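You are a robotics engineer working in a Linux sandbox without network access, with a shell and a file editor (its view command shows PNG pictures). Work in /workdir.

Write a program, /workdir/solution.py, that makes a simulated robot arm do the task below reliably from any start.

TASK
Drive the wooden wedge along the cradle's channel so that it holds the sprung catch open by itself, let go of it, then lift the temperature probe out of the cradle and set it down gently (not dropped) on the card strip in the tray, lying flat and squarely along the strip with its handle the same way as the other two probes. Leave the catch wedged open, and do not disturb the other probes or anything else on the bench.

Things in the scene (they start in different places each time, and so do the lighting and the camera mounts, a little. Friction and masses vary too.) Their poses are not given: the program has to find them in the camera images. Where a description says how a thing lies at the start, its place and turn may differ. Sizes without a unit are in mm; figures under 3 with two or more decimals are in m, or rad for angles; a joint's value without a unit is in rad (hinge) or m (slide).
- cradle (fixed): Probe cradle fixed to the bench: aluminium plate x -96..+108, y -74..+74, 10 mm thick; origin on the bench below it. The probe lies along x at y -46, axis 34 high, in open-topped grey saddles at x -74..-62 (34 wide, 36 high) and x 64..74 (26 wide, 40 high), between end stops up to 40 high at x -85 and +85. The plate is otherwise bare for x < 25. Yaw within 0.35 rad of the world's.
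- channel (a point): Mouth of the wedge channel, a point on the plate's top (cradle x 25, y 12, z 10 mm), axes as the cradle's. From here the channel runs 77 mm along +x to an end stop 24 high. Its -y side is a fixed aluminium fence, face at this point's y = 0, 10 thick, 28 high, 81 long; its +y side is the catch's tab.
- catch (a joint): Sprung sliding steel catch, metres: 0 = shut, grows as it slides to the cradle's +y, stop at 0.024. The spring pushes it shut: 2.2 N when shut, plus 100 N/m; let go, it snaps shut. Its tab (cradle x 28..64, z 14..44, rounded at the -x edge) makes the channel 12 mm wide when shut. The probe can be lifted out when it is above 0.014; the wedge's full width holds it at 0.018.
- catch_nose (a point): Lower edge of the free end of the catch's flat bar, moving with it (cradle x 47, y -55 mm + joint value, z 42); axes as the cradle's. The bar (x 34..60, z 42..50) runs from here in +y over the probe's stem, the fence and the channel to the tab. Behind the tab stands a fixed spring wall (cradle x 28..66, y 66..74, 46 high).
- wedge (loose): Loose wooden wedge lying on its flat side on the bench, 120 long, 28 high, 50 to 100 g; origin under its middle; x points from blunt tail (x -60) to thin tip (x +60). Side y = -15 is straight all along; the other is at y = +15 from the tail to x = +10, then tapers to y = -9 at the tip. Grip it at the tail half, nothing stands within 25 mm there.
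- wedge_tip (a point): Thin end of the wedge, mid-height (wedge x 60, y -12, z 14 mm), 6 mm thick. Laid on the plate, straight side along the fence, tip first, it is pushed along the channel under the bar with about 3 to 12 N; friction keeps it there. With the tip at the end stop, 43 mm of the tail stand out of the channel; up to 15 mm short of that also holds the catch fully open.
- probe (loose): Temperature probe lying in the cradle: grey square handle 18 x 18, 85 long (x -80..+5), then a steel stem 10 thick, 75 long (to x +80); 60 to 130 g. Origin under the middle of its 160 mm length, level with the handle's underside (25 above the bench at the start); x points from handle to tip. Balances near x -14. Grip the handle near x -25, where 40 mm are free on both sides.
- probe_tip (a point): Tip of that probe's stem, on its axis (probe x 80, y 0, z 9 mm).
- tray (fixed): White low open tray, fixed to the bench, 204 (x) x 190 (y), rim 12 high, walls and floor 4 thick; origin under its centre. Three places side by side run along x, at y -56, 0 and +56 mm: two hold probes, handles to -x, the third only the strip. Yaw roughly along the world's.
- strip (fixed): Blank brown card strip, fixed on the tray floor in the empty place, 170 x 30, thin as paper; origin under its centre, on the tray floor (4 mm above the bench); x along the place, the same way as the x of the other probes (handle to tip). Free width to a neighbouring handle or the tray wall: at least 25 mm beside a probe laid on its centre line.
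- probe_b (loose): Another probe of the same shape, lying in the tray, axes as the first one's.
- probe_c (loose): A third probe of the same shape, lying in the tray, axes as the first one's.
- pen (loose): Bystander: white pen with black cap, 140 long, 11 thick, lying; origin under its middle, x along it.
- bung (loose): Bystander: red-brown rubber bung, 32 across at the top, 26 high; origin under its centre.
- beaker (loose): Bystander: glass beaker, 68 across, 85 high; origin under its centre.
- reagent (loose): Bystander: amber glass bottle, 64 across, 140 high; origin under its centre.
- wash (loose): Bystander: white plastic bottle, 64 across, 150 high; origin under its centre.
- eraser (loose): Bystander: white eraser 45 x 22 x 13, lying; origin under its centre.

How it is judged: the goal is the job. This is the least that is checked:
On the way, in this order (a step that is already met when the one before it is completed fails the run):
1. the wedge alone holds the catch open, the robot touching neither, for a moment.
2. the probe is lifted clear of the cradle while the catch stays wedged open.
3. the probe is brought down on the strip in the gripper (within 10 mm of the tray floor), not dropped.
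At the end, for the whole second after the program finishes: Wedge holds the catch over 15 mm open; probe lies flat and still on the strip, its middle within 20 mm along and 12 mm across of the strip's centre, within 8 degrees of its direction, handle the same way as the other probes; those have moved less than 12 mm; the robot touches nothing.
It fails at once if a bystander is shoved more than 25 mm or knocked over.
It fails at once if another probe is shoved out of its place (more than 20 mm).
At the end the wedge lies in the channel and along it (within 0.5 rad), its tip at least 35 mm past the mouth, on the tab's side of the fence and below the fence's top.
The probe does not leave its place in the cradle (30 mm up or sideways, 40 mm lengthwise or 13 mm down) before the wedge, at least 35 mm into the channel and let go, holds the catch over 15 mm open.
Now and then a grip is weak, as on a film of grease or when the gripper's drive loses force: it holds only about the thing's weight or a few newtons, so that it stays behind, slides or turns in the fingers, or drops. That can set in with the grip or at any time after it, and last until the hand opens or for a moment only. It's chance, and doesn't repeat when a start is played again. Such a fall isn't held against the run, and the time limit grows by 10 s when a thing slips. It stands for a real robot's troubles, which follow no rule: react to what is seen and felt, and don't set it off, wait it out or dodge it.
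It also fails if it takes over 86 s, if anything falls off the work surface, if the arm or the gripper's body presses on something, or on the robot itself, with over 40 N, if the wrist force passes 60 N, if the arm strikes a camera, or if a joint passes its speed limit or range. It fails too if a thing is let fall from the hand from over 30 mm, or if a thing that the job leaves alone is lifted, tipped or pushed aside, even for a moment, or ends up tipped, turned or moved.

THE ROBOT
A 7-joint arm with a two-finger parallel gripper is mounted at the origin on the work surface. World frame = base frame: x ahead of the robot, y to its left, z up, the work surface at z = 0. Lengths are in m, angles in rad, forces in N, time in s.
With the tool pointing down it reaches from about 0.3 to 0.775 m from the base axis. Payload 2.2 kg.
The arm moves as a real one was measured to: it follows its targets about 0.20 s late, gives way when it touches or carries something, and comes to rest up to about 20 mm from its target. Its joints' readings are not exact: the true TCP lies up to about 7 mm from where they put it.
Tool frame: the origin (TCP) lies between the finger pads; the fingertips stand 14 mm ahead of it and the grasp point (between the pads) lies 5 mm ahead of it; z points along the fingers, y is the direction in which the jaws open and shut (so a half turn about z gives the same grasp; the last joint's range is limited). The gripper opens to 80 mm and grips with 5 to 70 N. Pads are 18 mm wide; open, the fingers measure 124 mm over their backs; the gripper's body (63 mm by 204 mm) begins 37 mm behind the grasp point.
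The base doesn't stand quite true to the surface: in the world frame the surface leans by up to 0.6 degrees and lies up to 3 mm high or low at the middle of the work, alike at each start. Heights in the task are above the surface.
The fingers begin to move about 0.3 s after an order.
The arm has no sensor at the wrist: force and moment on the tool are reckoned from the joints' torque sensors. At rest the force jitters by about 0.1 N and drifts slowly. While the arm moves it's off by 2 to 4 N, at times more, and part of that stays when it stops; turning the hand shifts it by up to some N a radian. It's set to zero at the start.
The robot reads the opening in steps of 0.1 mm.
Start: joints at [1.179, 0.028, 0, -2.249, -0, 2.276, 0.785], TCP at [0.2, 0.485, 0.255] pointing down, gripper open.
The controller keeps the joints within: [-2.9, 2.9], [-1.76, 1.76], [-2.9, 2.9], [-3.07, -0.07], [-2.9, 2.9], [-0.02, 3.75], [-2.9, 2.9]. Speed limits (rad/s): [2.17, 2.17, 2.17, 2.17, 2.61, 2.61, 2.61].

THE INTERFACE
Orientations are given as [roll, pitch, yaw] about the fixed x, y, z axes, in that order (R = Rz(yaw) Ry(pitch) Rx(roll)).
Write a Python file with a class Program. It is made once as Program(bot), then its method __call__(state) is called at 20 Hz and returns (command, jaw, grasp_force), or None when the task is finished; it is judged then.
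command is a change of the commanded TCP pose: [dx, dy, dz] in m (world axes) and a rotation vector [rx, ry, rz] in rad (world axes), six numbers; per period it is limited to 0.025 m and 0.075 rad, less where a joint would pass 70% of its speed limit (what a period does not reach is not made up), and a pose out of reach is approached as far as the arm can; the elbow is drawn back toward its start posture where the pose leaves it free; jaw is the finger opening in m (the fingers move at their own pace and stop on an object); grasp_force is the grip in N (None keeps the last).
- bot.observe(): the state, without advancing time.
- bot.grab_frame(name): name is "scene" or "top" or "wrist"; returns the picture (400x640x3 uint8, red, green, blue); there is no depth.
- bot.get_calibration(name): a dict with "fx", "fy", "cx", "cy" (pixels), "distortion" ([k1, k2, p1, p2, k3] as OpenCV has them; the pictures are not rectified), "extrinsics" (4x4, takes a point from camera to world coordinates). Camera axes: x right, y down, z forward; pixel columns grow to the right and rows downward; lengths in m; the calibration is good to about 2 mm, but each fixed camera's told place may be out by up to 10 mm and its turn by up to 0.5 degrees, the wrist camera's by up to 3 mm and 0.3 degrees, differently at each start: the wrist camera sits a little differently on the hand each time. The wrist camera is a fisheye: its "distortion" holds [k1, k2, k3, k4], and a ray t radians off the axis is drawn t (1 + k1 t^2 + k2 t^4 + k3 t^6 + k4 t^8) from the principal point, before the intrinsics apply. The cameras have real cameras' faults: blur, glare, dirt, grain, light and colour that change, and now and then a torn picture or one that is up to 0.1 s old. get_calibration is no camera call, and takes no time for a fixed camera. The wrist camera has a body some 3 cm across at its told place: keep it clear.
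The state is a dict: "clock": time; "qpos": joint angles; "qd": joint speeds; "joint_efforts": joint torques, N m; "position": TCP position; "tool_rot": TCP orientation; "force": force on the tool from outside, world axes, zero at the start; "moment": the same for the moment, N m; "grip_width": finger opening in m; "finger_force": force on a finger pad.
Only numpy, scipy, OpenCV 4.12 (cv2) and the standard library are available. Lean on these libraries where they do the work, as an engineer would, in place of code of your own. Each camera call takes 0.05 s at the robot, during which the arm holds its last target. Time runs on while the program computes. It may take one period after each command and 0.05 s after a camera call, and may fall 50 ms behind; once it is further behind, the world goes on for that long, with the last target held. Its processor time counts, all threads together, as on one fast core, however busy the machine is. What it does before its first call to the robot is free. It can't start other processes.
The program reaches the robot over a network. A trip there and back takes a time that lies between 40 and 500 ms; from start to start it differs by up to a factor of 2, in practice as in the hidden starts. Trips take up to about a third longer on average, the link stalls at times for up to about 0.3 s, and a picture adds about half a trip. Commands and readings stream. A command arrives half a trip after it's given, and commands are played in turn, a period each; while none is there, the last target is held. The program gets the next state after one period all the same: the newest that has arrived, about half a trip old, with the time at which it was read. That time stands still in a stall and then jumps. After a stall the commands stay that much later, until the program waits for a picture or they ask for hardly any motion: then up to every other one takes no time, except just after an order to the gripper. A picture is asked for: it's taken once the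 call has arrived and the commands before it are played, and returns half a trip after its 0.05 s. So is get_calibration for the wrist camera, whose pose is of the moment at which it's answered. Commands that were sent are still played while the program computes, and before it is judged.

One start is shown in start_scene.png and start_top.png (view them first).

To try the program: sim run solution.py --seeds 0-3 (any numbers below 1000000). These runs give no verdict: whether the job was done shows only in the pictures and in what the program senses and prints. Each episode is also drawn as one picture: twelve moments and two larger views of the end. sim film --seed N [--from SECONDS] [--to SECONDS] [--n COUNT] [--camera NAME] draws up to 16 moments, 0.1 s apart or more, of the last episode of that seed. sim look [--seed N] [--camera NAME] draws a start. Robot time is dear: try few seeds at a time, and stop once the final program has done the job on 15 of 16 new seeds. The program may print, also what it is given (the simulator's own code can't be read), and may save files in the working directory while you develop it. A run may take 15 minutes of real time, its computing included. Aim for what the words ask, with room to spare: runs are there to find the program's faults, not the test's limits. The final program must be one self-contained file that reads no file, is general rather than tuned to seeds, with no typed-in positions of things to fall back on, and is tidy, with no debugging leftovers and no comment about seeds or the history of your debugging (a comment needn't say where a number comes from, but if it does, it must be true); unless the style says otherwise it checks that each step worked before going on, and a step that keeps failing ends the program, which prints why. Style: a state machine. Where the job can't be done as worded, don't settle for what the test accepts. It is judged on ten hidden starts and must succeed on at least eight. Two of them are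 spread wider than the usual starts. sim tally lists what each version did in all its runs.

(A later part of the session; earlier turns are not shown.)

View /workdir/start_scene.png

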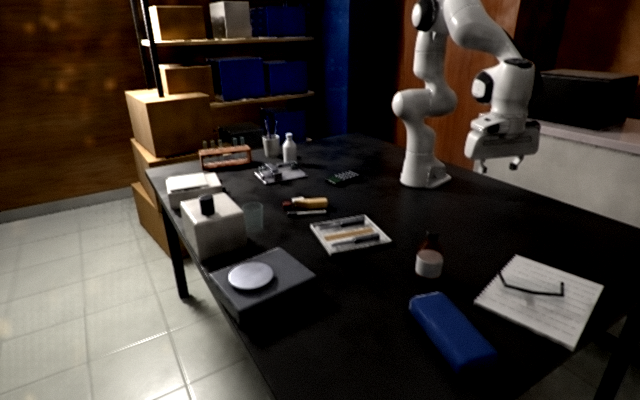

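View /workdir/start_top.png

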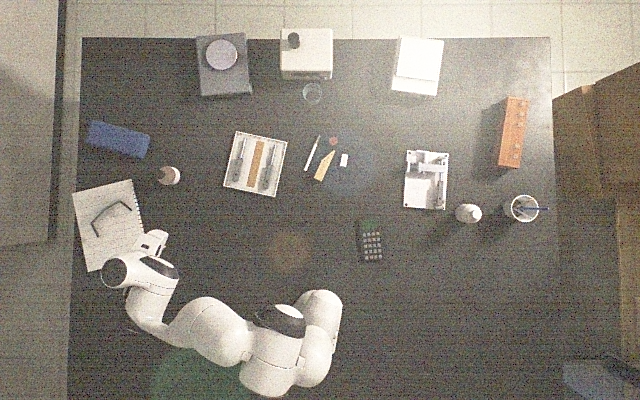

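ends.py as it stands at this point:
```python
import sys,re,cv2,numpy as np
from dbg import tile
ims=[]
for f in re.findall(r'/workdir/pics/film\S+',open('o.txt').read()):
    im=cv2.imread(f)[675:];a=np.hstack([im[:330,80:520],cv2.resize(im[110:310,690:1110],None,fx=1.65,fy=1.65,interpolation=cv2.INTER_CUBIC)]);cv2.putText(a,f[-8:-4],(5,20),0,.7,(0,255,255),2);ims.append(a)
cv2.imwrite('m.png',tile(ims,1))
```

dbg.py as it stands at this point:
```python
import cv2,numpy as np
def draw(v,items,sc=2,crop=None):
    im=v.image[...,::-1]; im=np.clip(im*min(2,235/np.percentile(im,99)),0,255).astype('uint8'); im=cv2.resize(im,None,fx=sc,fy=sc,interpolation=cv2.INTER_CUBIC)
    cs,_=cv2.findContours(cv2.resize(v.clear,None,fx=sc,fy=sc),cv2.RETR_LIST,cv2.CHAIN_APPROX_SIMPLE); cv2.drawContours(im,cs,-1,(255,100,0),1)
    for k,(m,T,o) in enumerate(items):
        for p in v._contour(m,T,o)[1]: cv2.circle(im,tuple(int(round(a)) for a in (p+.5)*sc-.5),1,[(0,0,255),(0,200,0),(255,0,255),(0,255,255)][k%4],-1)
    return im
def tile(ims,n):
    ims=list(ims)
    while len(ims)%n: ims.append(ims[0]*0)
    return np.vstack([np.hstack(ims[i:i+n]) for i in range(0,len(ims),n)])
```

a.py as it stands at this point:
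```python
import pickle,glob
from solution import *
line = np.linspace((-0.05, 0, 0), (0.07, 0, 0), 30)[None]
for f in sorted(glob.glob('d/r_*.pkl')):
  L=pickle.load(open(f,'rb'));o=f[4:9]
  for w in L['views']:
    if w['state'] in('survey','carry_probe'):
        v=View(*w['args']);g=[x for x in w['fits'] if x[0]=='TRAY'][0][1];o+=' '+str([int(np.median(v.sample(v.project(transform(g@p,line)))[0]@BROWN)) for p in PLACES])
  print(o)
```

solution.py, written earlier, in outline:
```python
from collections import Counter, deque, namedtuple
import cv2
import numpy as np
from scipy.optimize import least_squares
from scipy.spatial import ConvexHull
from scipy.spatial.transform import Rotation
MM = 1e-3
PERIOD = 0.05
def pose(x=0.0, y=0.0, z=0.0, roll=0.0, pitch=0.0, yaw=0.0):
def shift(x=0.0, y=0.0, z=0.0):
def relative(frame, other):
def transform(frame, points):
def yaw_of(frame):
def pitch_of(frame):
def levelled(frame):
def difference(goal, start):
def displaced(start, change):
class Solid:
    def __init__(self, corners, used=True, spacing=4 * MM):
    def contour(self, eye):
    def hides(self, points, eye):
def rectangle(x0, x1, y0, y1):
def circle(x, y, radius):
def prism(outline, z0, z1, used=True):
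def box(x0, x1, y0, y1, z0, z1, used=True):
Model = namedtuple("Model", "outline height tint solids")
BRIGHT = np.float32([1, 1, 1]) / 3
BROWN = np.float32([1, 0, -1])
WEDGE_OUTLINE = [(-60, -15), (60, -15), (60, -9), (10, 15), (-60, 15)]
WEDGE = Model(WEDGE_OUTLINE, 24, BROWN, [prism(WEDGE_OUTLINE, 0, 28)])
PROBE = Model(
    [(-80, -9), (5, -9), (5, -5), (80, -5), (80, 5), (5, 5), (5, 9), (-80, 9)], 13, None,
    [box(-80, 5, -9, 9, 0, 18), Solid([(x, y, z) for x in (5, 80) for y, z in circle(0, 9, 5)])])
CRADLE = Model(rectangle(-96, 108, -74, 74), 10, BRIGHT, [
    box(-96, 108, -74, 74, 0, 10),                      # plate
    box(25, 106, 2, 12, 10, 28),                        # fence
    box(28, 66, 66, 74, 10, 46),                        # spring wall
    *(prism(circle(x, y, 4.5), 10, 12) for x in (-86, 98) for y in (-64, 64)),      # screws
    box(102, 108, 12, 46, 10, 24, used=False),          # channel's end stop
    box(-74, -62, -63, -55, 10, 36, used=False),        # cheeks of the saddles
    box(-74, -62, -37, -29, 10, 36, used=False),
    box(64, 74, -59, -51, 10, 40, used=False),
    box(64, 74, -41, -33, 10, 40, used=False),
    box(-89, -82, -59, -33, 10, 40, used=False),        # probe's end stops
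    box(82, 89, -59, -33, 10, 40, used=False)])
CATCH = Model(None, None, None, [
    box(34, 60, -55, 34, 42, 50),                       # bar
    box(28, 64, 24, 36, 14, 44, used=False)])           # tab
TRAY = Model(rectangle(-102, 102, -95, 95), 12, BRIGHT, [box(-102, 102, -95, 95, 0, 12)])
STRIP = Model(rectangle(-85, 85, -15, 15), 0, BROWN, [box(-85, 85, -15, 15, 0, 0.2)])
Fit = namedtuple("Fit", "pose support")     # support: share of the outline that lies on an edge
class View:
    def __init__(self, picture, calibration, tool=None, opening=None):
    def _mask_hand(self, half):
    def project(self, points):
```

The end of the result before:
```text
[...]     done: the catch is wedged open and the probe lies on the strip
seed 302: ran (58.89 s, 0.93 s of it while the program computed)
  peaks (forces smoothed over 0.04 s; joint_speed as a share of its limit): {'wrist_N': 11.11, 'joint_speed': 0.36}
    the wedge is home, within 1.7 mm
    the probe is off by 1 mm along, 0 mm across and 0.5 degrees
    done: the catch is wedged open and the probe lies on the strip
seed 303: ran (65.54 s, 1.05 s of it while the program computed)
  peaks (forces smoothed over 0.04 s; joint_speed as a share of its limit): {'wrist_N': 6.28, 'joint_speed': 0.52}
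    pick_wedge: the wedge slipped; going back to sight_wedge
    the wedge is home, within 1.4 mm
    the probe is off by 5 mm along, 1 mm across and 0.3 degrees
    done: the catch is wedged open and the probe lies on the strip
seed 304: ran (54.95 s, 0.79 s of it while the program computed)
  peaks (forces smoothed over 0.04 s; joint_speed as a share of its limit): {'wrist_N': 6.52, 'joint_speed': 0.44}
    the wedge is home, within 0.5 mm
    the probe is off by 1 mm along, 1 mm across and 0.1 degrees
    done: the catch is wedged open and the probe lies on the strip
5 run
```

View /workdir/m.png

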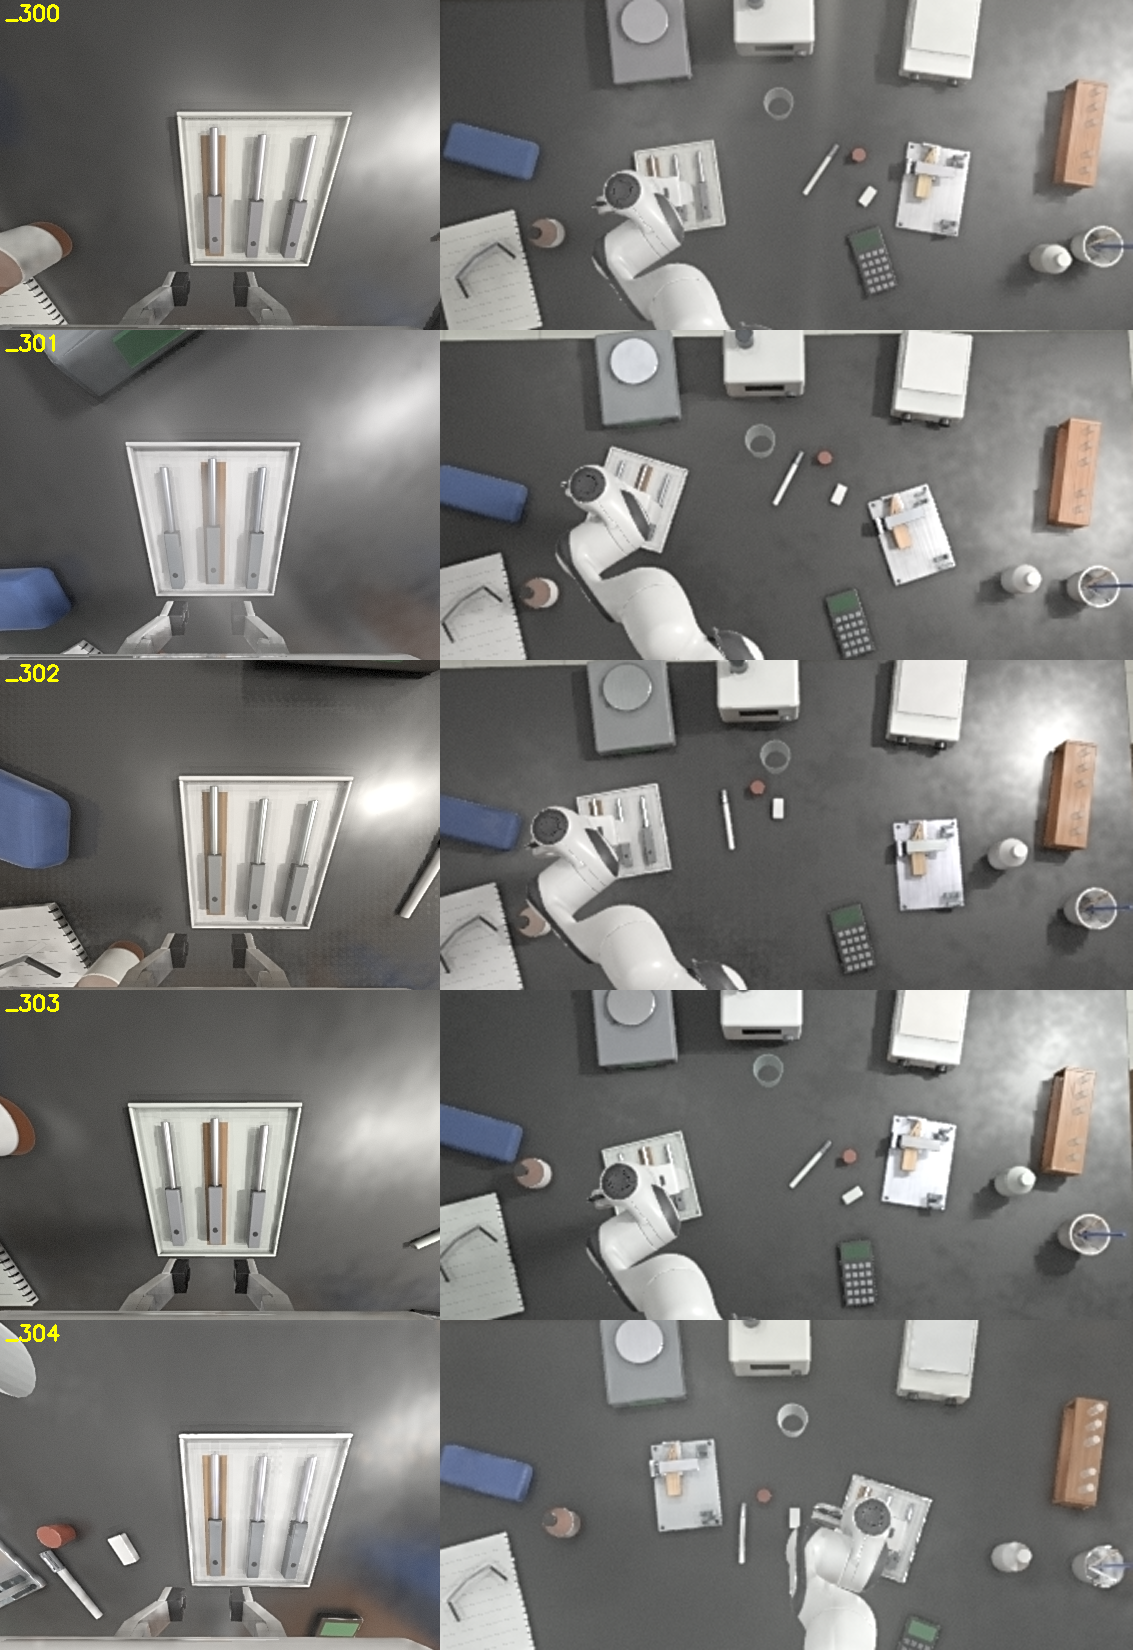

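```bash
cd /workdir; cp $(sim film --seed 303 --from 13 --to 21 --n 8 --camera wrist | grep -o '/work\S*') m2.png; sim run solution.py --seeds 305-310 | tee o.txt | grep -v -e drawn -e printed; python3 ends.py
```

View /workdir/m2.png

View /workdir/m.png

```text
seed 305: ran (55.28 s, 0.86 s of it while the program computed)
  peaks (forces smoothed over 0.04 s; joint_speed as a share of its limit): {'wrist_N': 5.93, 'joint_speed': 0.36}
    the wedge is home, within 0.4 mm
    the probe is off by 3 mm along, 0 mm across and 1.1 degrees
    done: the catch is wedged open and the probe lies on the strip
seed 306: ran (53.16 s, 0.96 s of it while the program computed)
  peaks (forces smoothed over 0.04 s; joint_speed as a share of its limit): {'wrist_N': 6.14, 'joint_speed': 0.56}
    the wedge is home, within 1.0 mm
    the probe is off by 2 mm along, 1 mm across and 0.3 degrees
    done: the catch is wedged open and the probe lies on the strip
seed 307: ran (56.44 s, 0.82 s of it while the program computed)
  peaks (forces smoothed over 0.04 s; joint_speed as a share of its limit): {'wrist_N': 4.99, 'joint_speed': 0.36}
    the wedge is home, within 1.2 mm
    the probe is off by 3 mm along, 1 mm across and 0.4 degrees
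    done: the catch is wedged open and the probe lies on the strip
seed 308: ran (60.75 s, 0.98 s of it while the program computed)
  peaks (forces smoothed over 0.04 s; joint_speed as a share of its limit): {'wrist_N': 6.01, 'joint_speed': 0.36}
    pick_wedge: the wedge slipped; going back to sight_wedge
    the wedge is home, within 1.4 mm
    the probe is off by 1 mm along, 0 mm across and 1.4 degrees
    done: the catch is wedged open and the probe lies on the strip
seed 309: ran (65.4 s, 0.82 s of it while the program computed)
  peaks (forces smoothed over 0.04 s; joint_speed as a share of its limit): {'wrist_N': 5.12, 'joint_speed': 0.39}
    pick_wedge: the wedge slipped; going back to sight_wedge
    the wedge is home, within 1.0 mm
    the probe is off by 1 mm along, 1 mm across and 0.3 degrees
    done: the catch is wedged open and the probe lies on the strip
seed 310: ran (55.07 s, 0.82 s of it while the program computed)
  peaks (forces smoothed over 0.04 s; joint_speed as a share of its limit): {'wrist_N': 4.78, 'joint_speed': 0.43}
    the wedge is home, within 0.4 mm
    the probe is off by 0 mm along, 4 mm across and 0.8 degrees
    done: the catch is wedged open and the probe lies on the strip
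6 run
```

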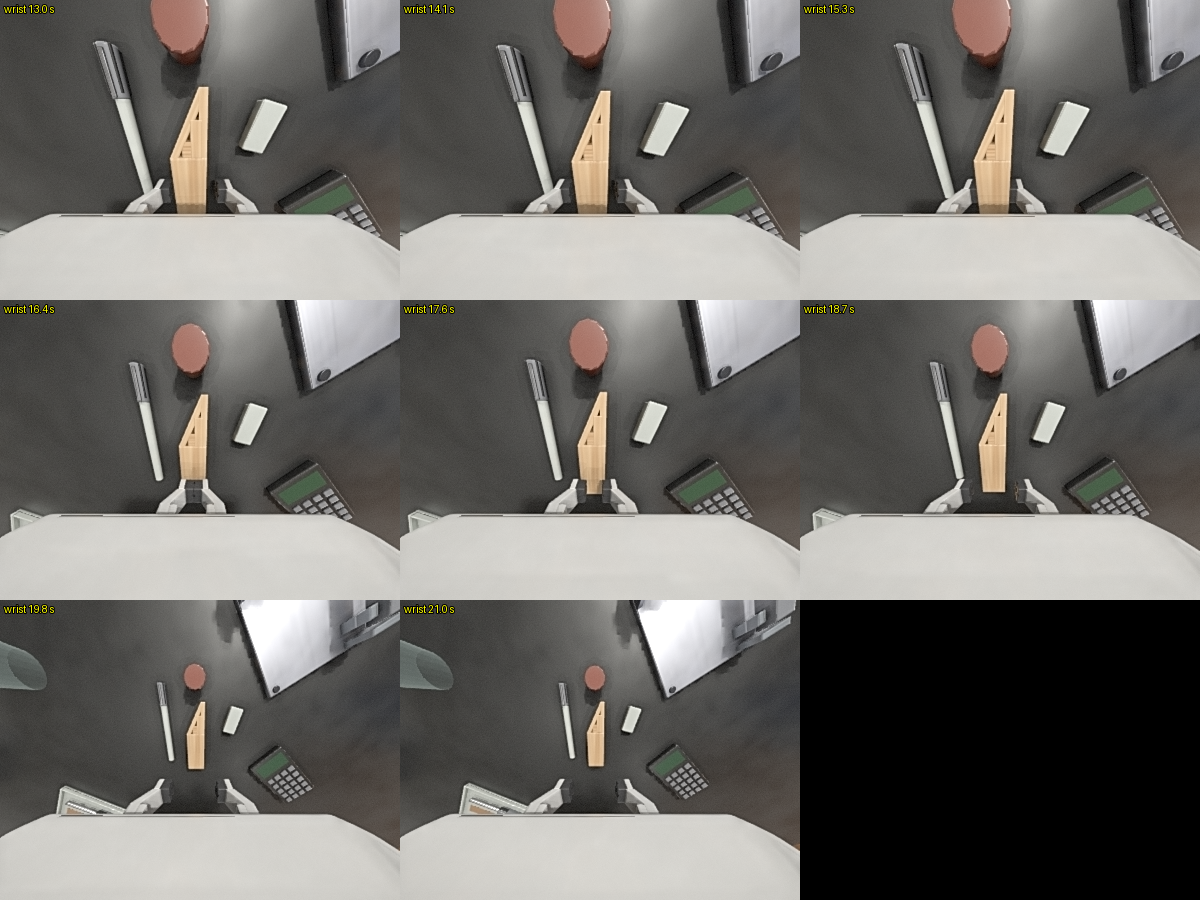

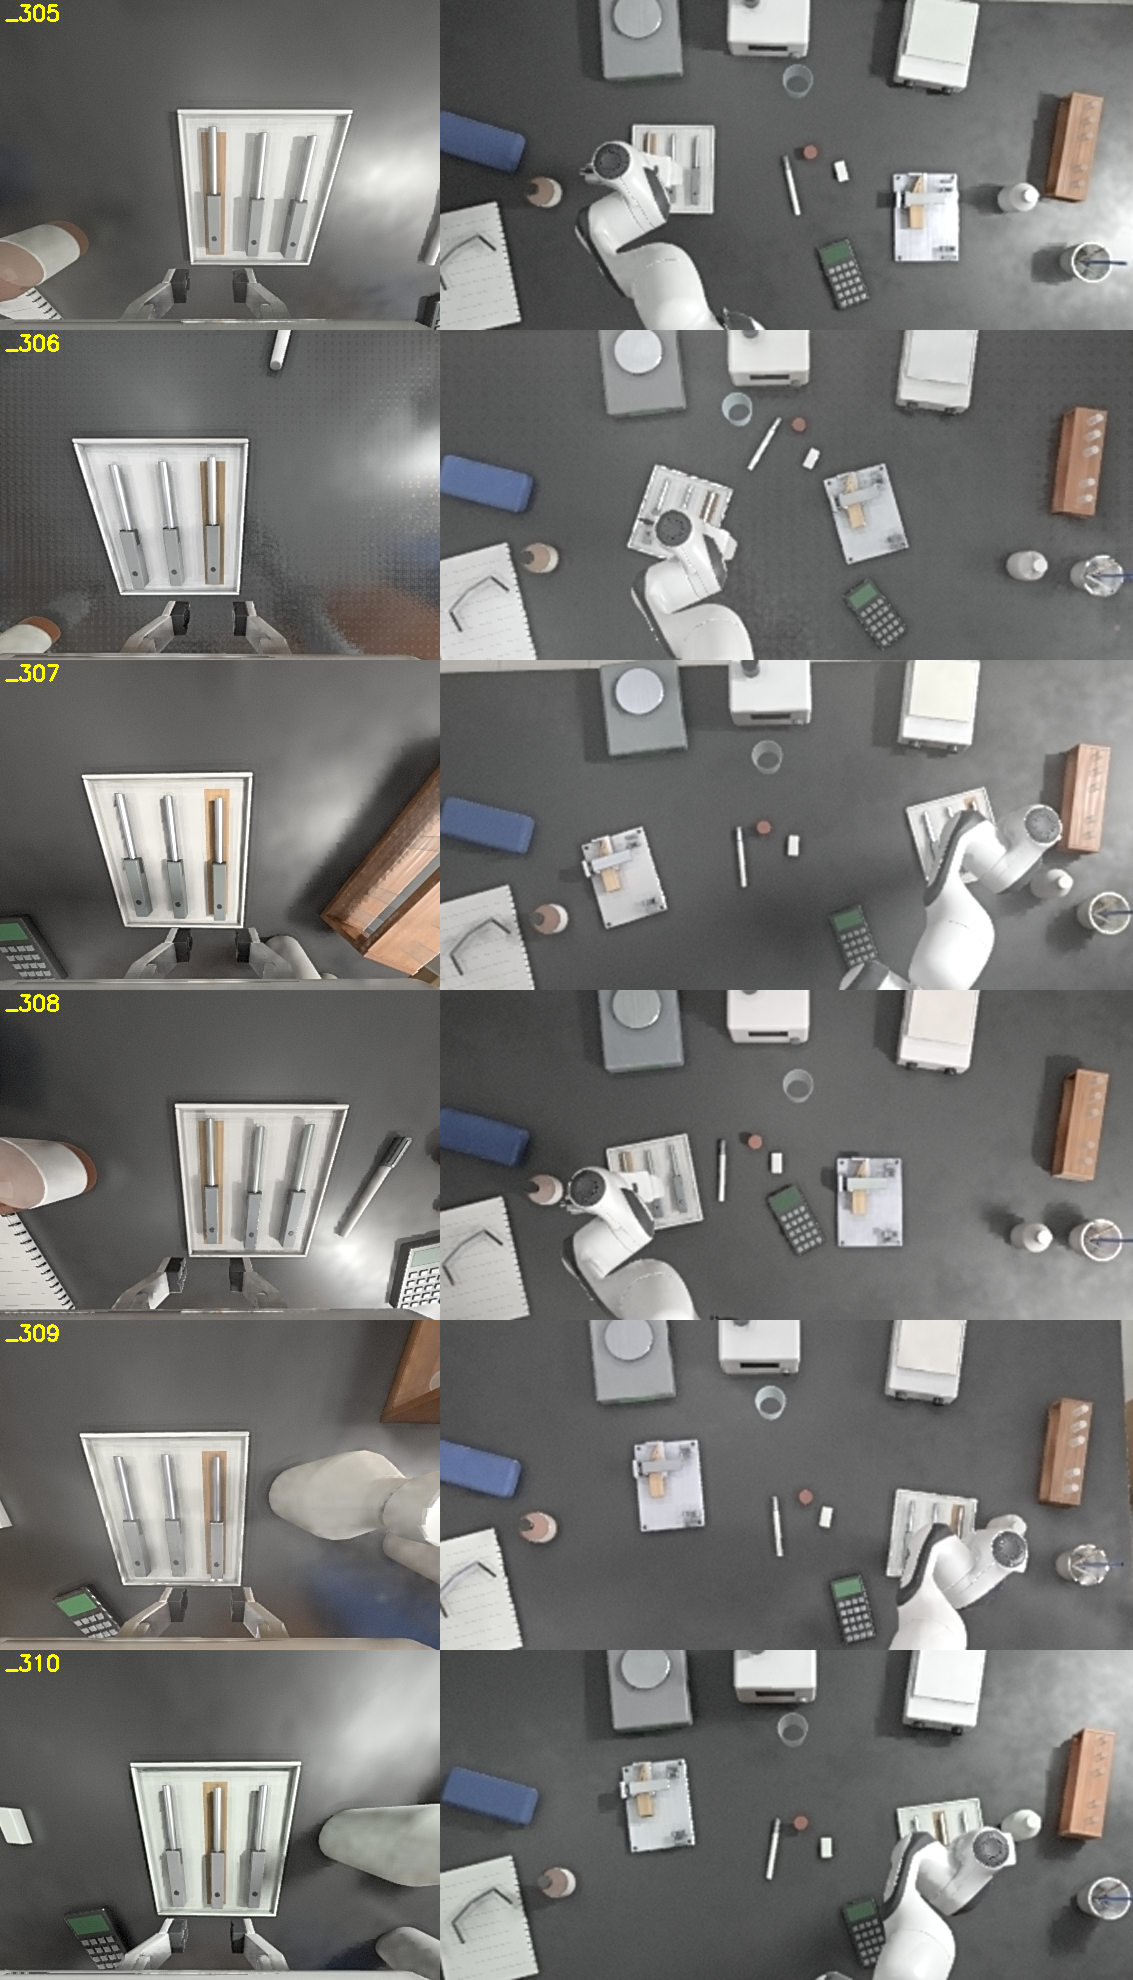

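```bash
cd /workdir; cp $(sim film --seed 309 --from 54 --to 65 --n 12 --camera wrist | grep -o '/work\S*') m2.png; for s in 309 310 308 306; do cp $(sim film --seed $s --from 1 --to 70 --n 2 --camera scene | grep -o '/work\S*') f$s.png; done; python3 -c "
import cv2,numpy as np
o=[]
for s in(309,310,308,306):
    a=cv2.imread(f'f{s}.png');w=a.shape[1]//2;o.append(np.hstack([a,np.clip(cv2.absdiff(a[:,:w],a[:,w:]).astype(int)*5,0,255).astype('uint8')]))
print(a.shape);cv2.imwrite('m.png',np.vstack(o))"
```

View /workdir/m2.png

View /workdir/m.png

```text
(450, 1200, 3)
```

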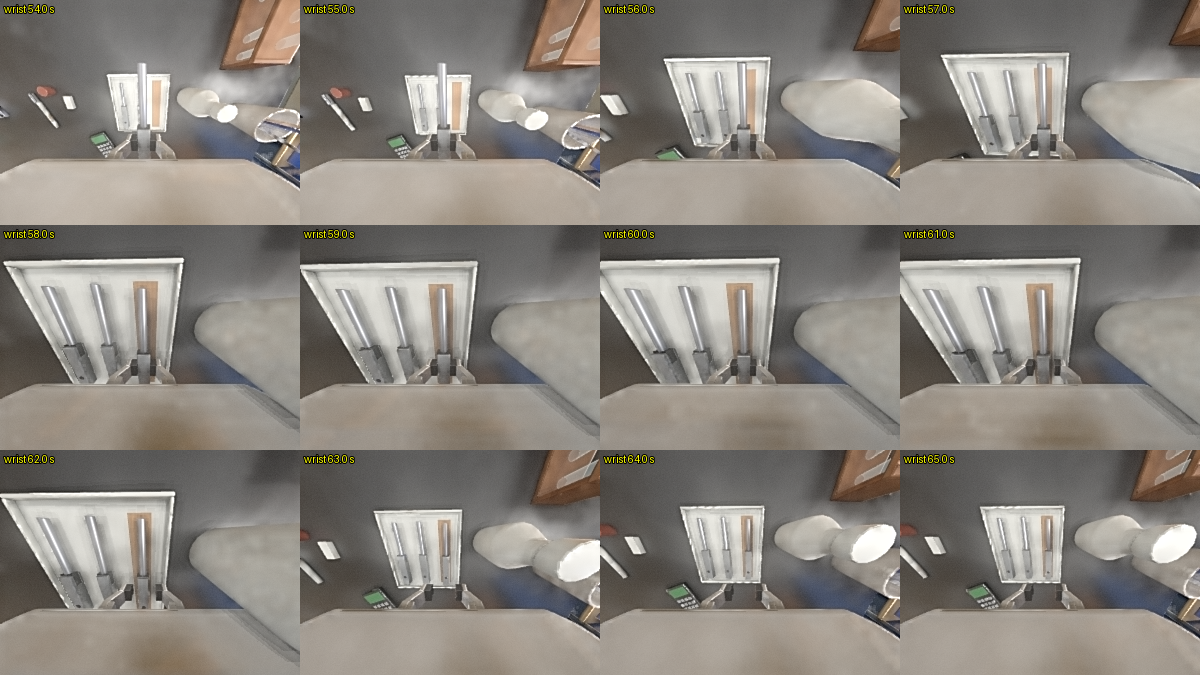

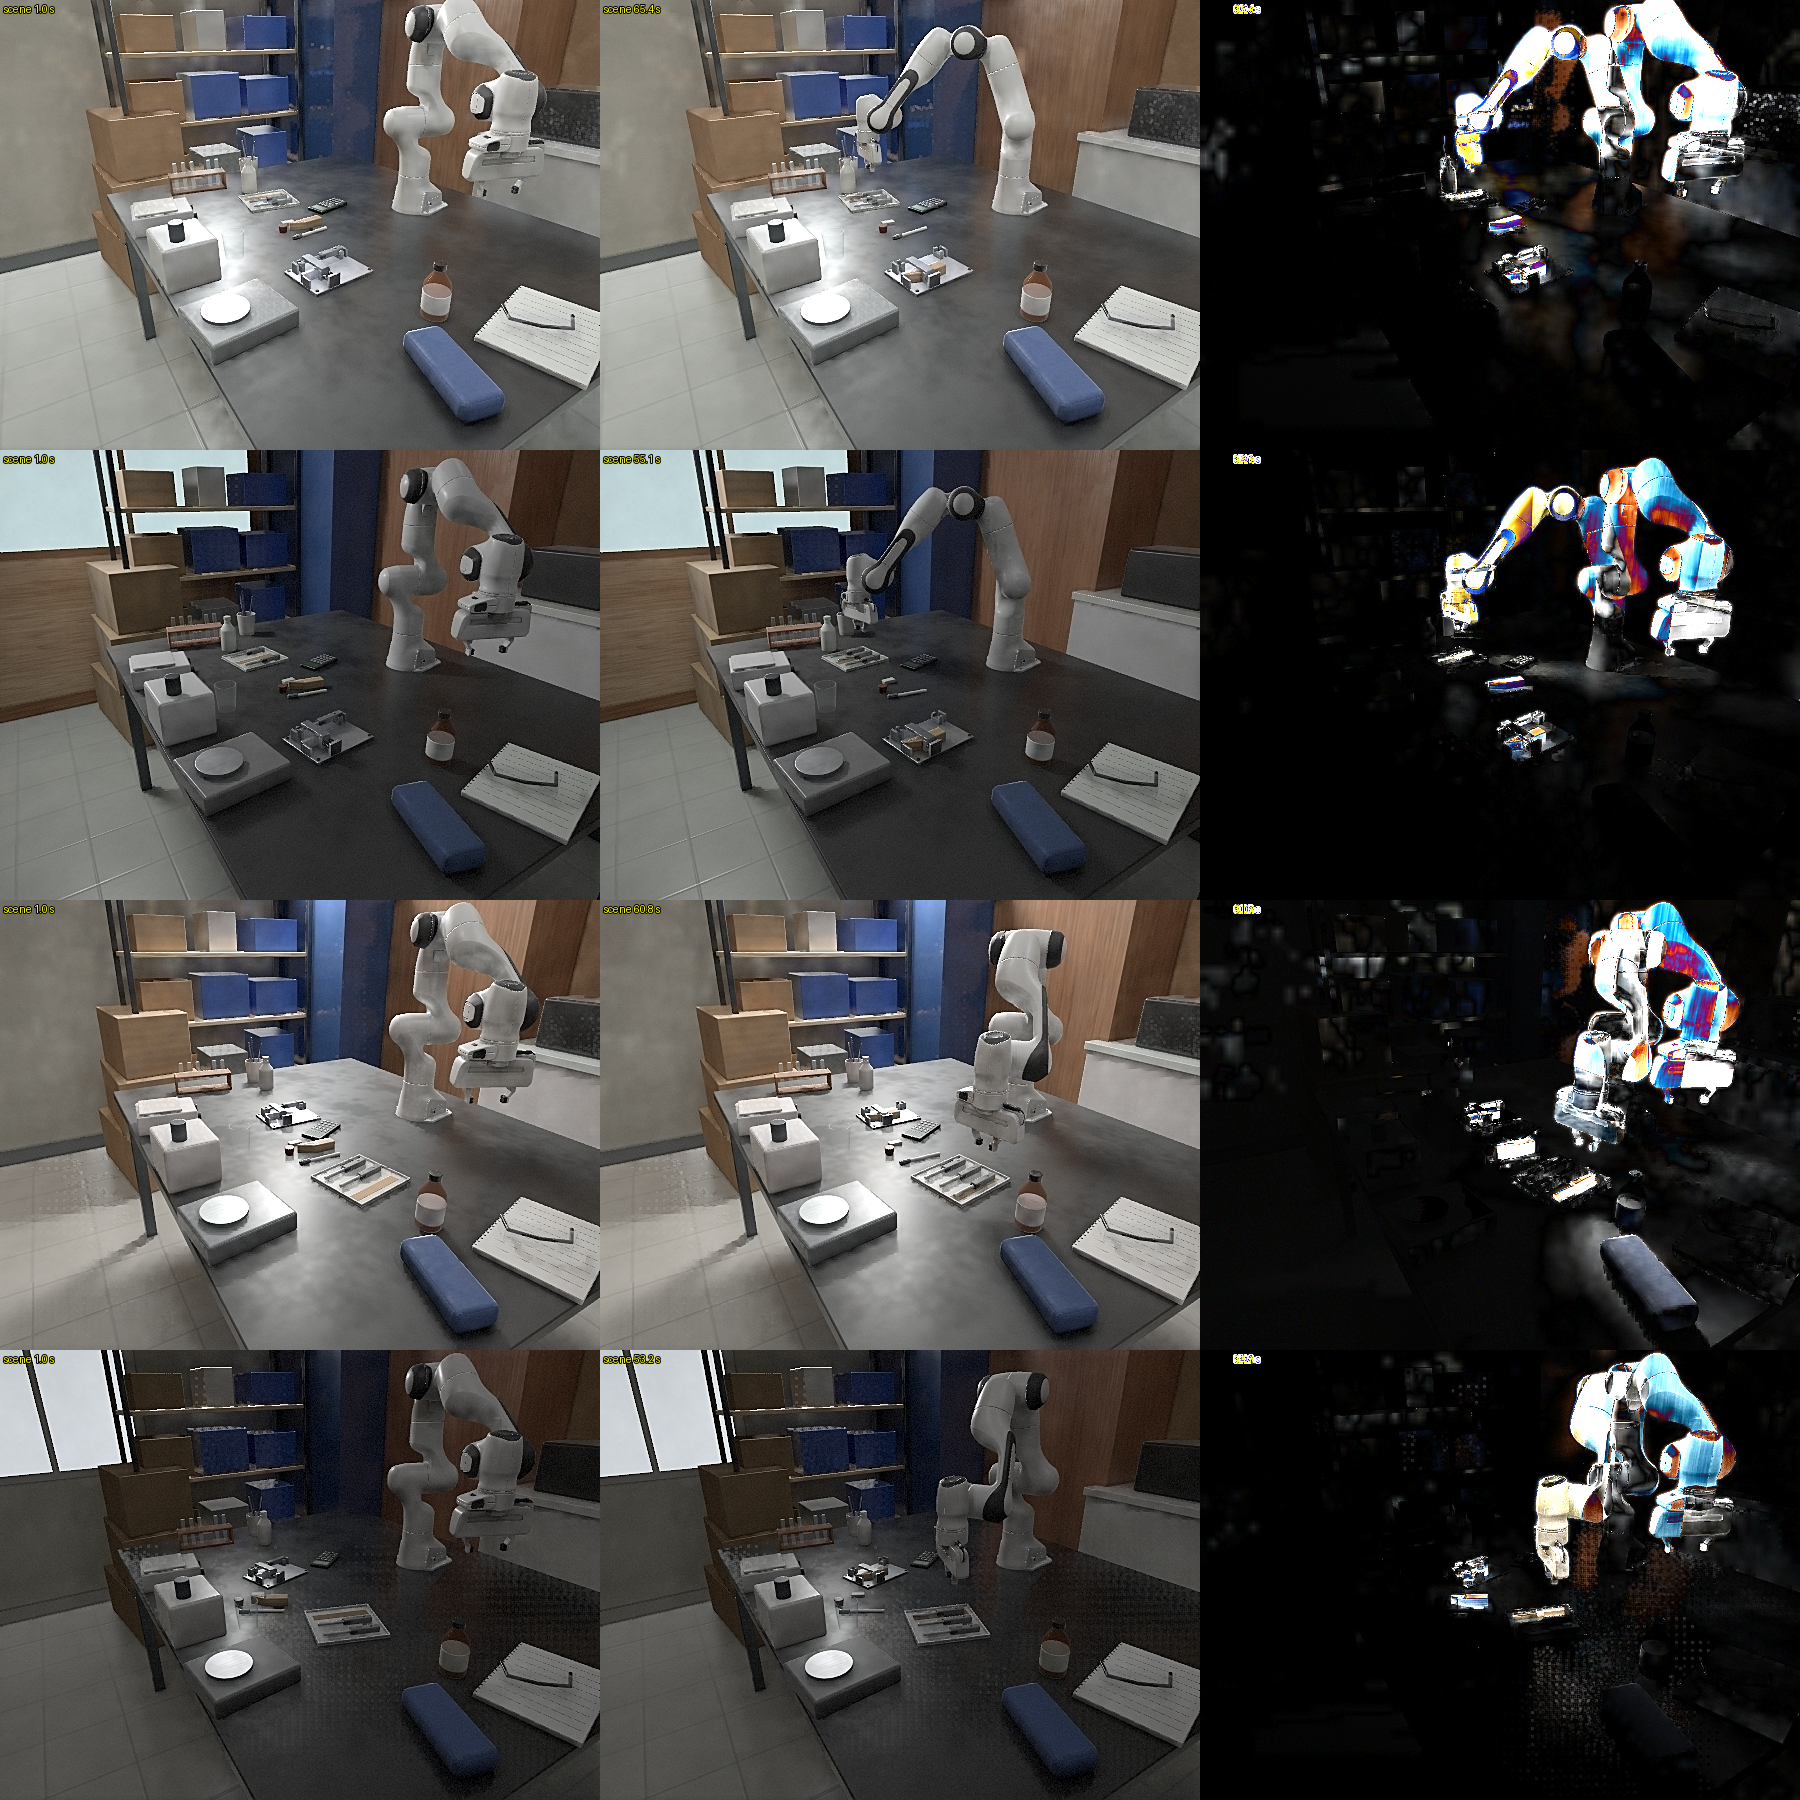

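```bash
cd /workdir; mkdir -p lk; time (for s in 309 103 201 306 301 $(seq 400 479); do cp $(sim look --seed $s --camera top | grep -o '/work\S*') lk/$s.png; done); cat > a.py <<'E'
import pickle,glob
from solution import *
from dbg import *
ims=[]
for id in ['05806','99562','06344','74861','97063','13090']:
  L=pickle.load(open(f'd/r_{id}.pkl','rb'));ims+=[L['views'][0]['args'][0][...,::-1],L['views'][1]['args'][0][...,::-1],[w for w in L['views'] if w['state']=='carry_probe'][0]['args'][0][...,::-1]]
cv2.imwrite('m.png',tile(ims,3))
E
python3 a.py
```

View /workdir/m.png

```text

real	3m22.764s
user	0m2.976s
sys	0m0.854s
```

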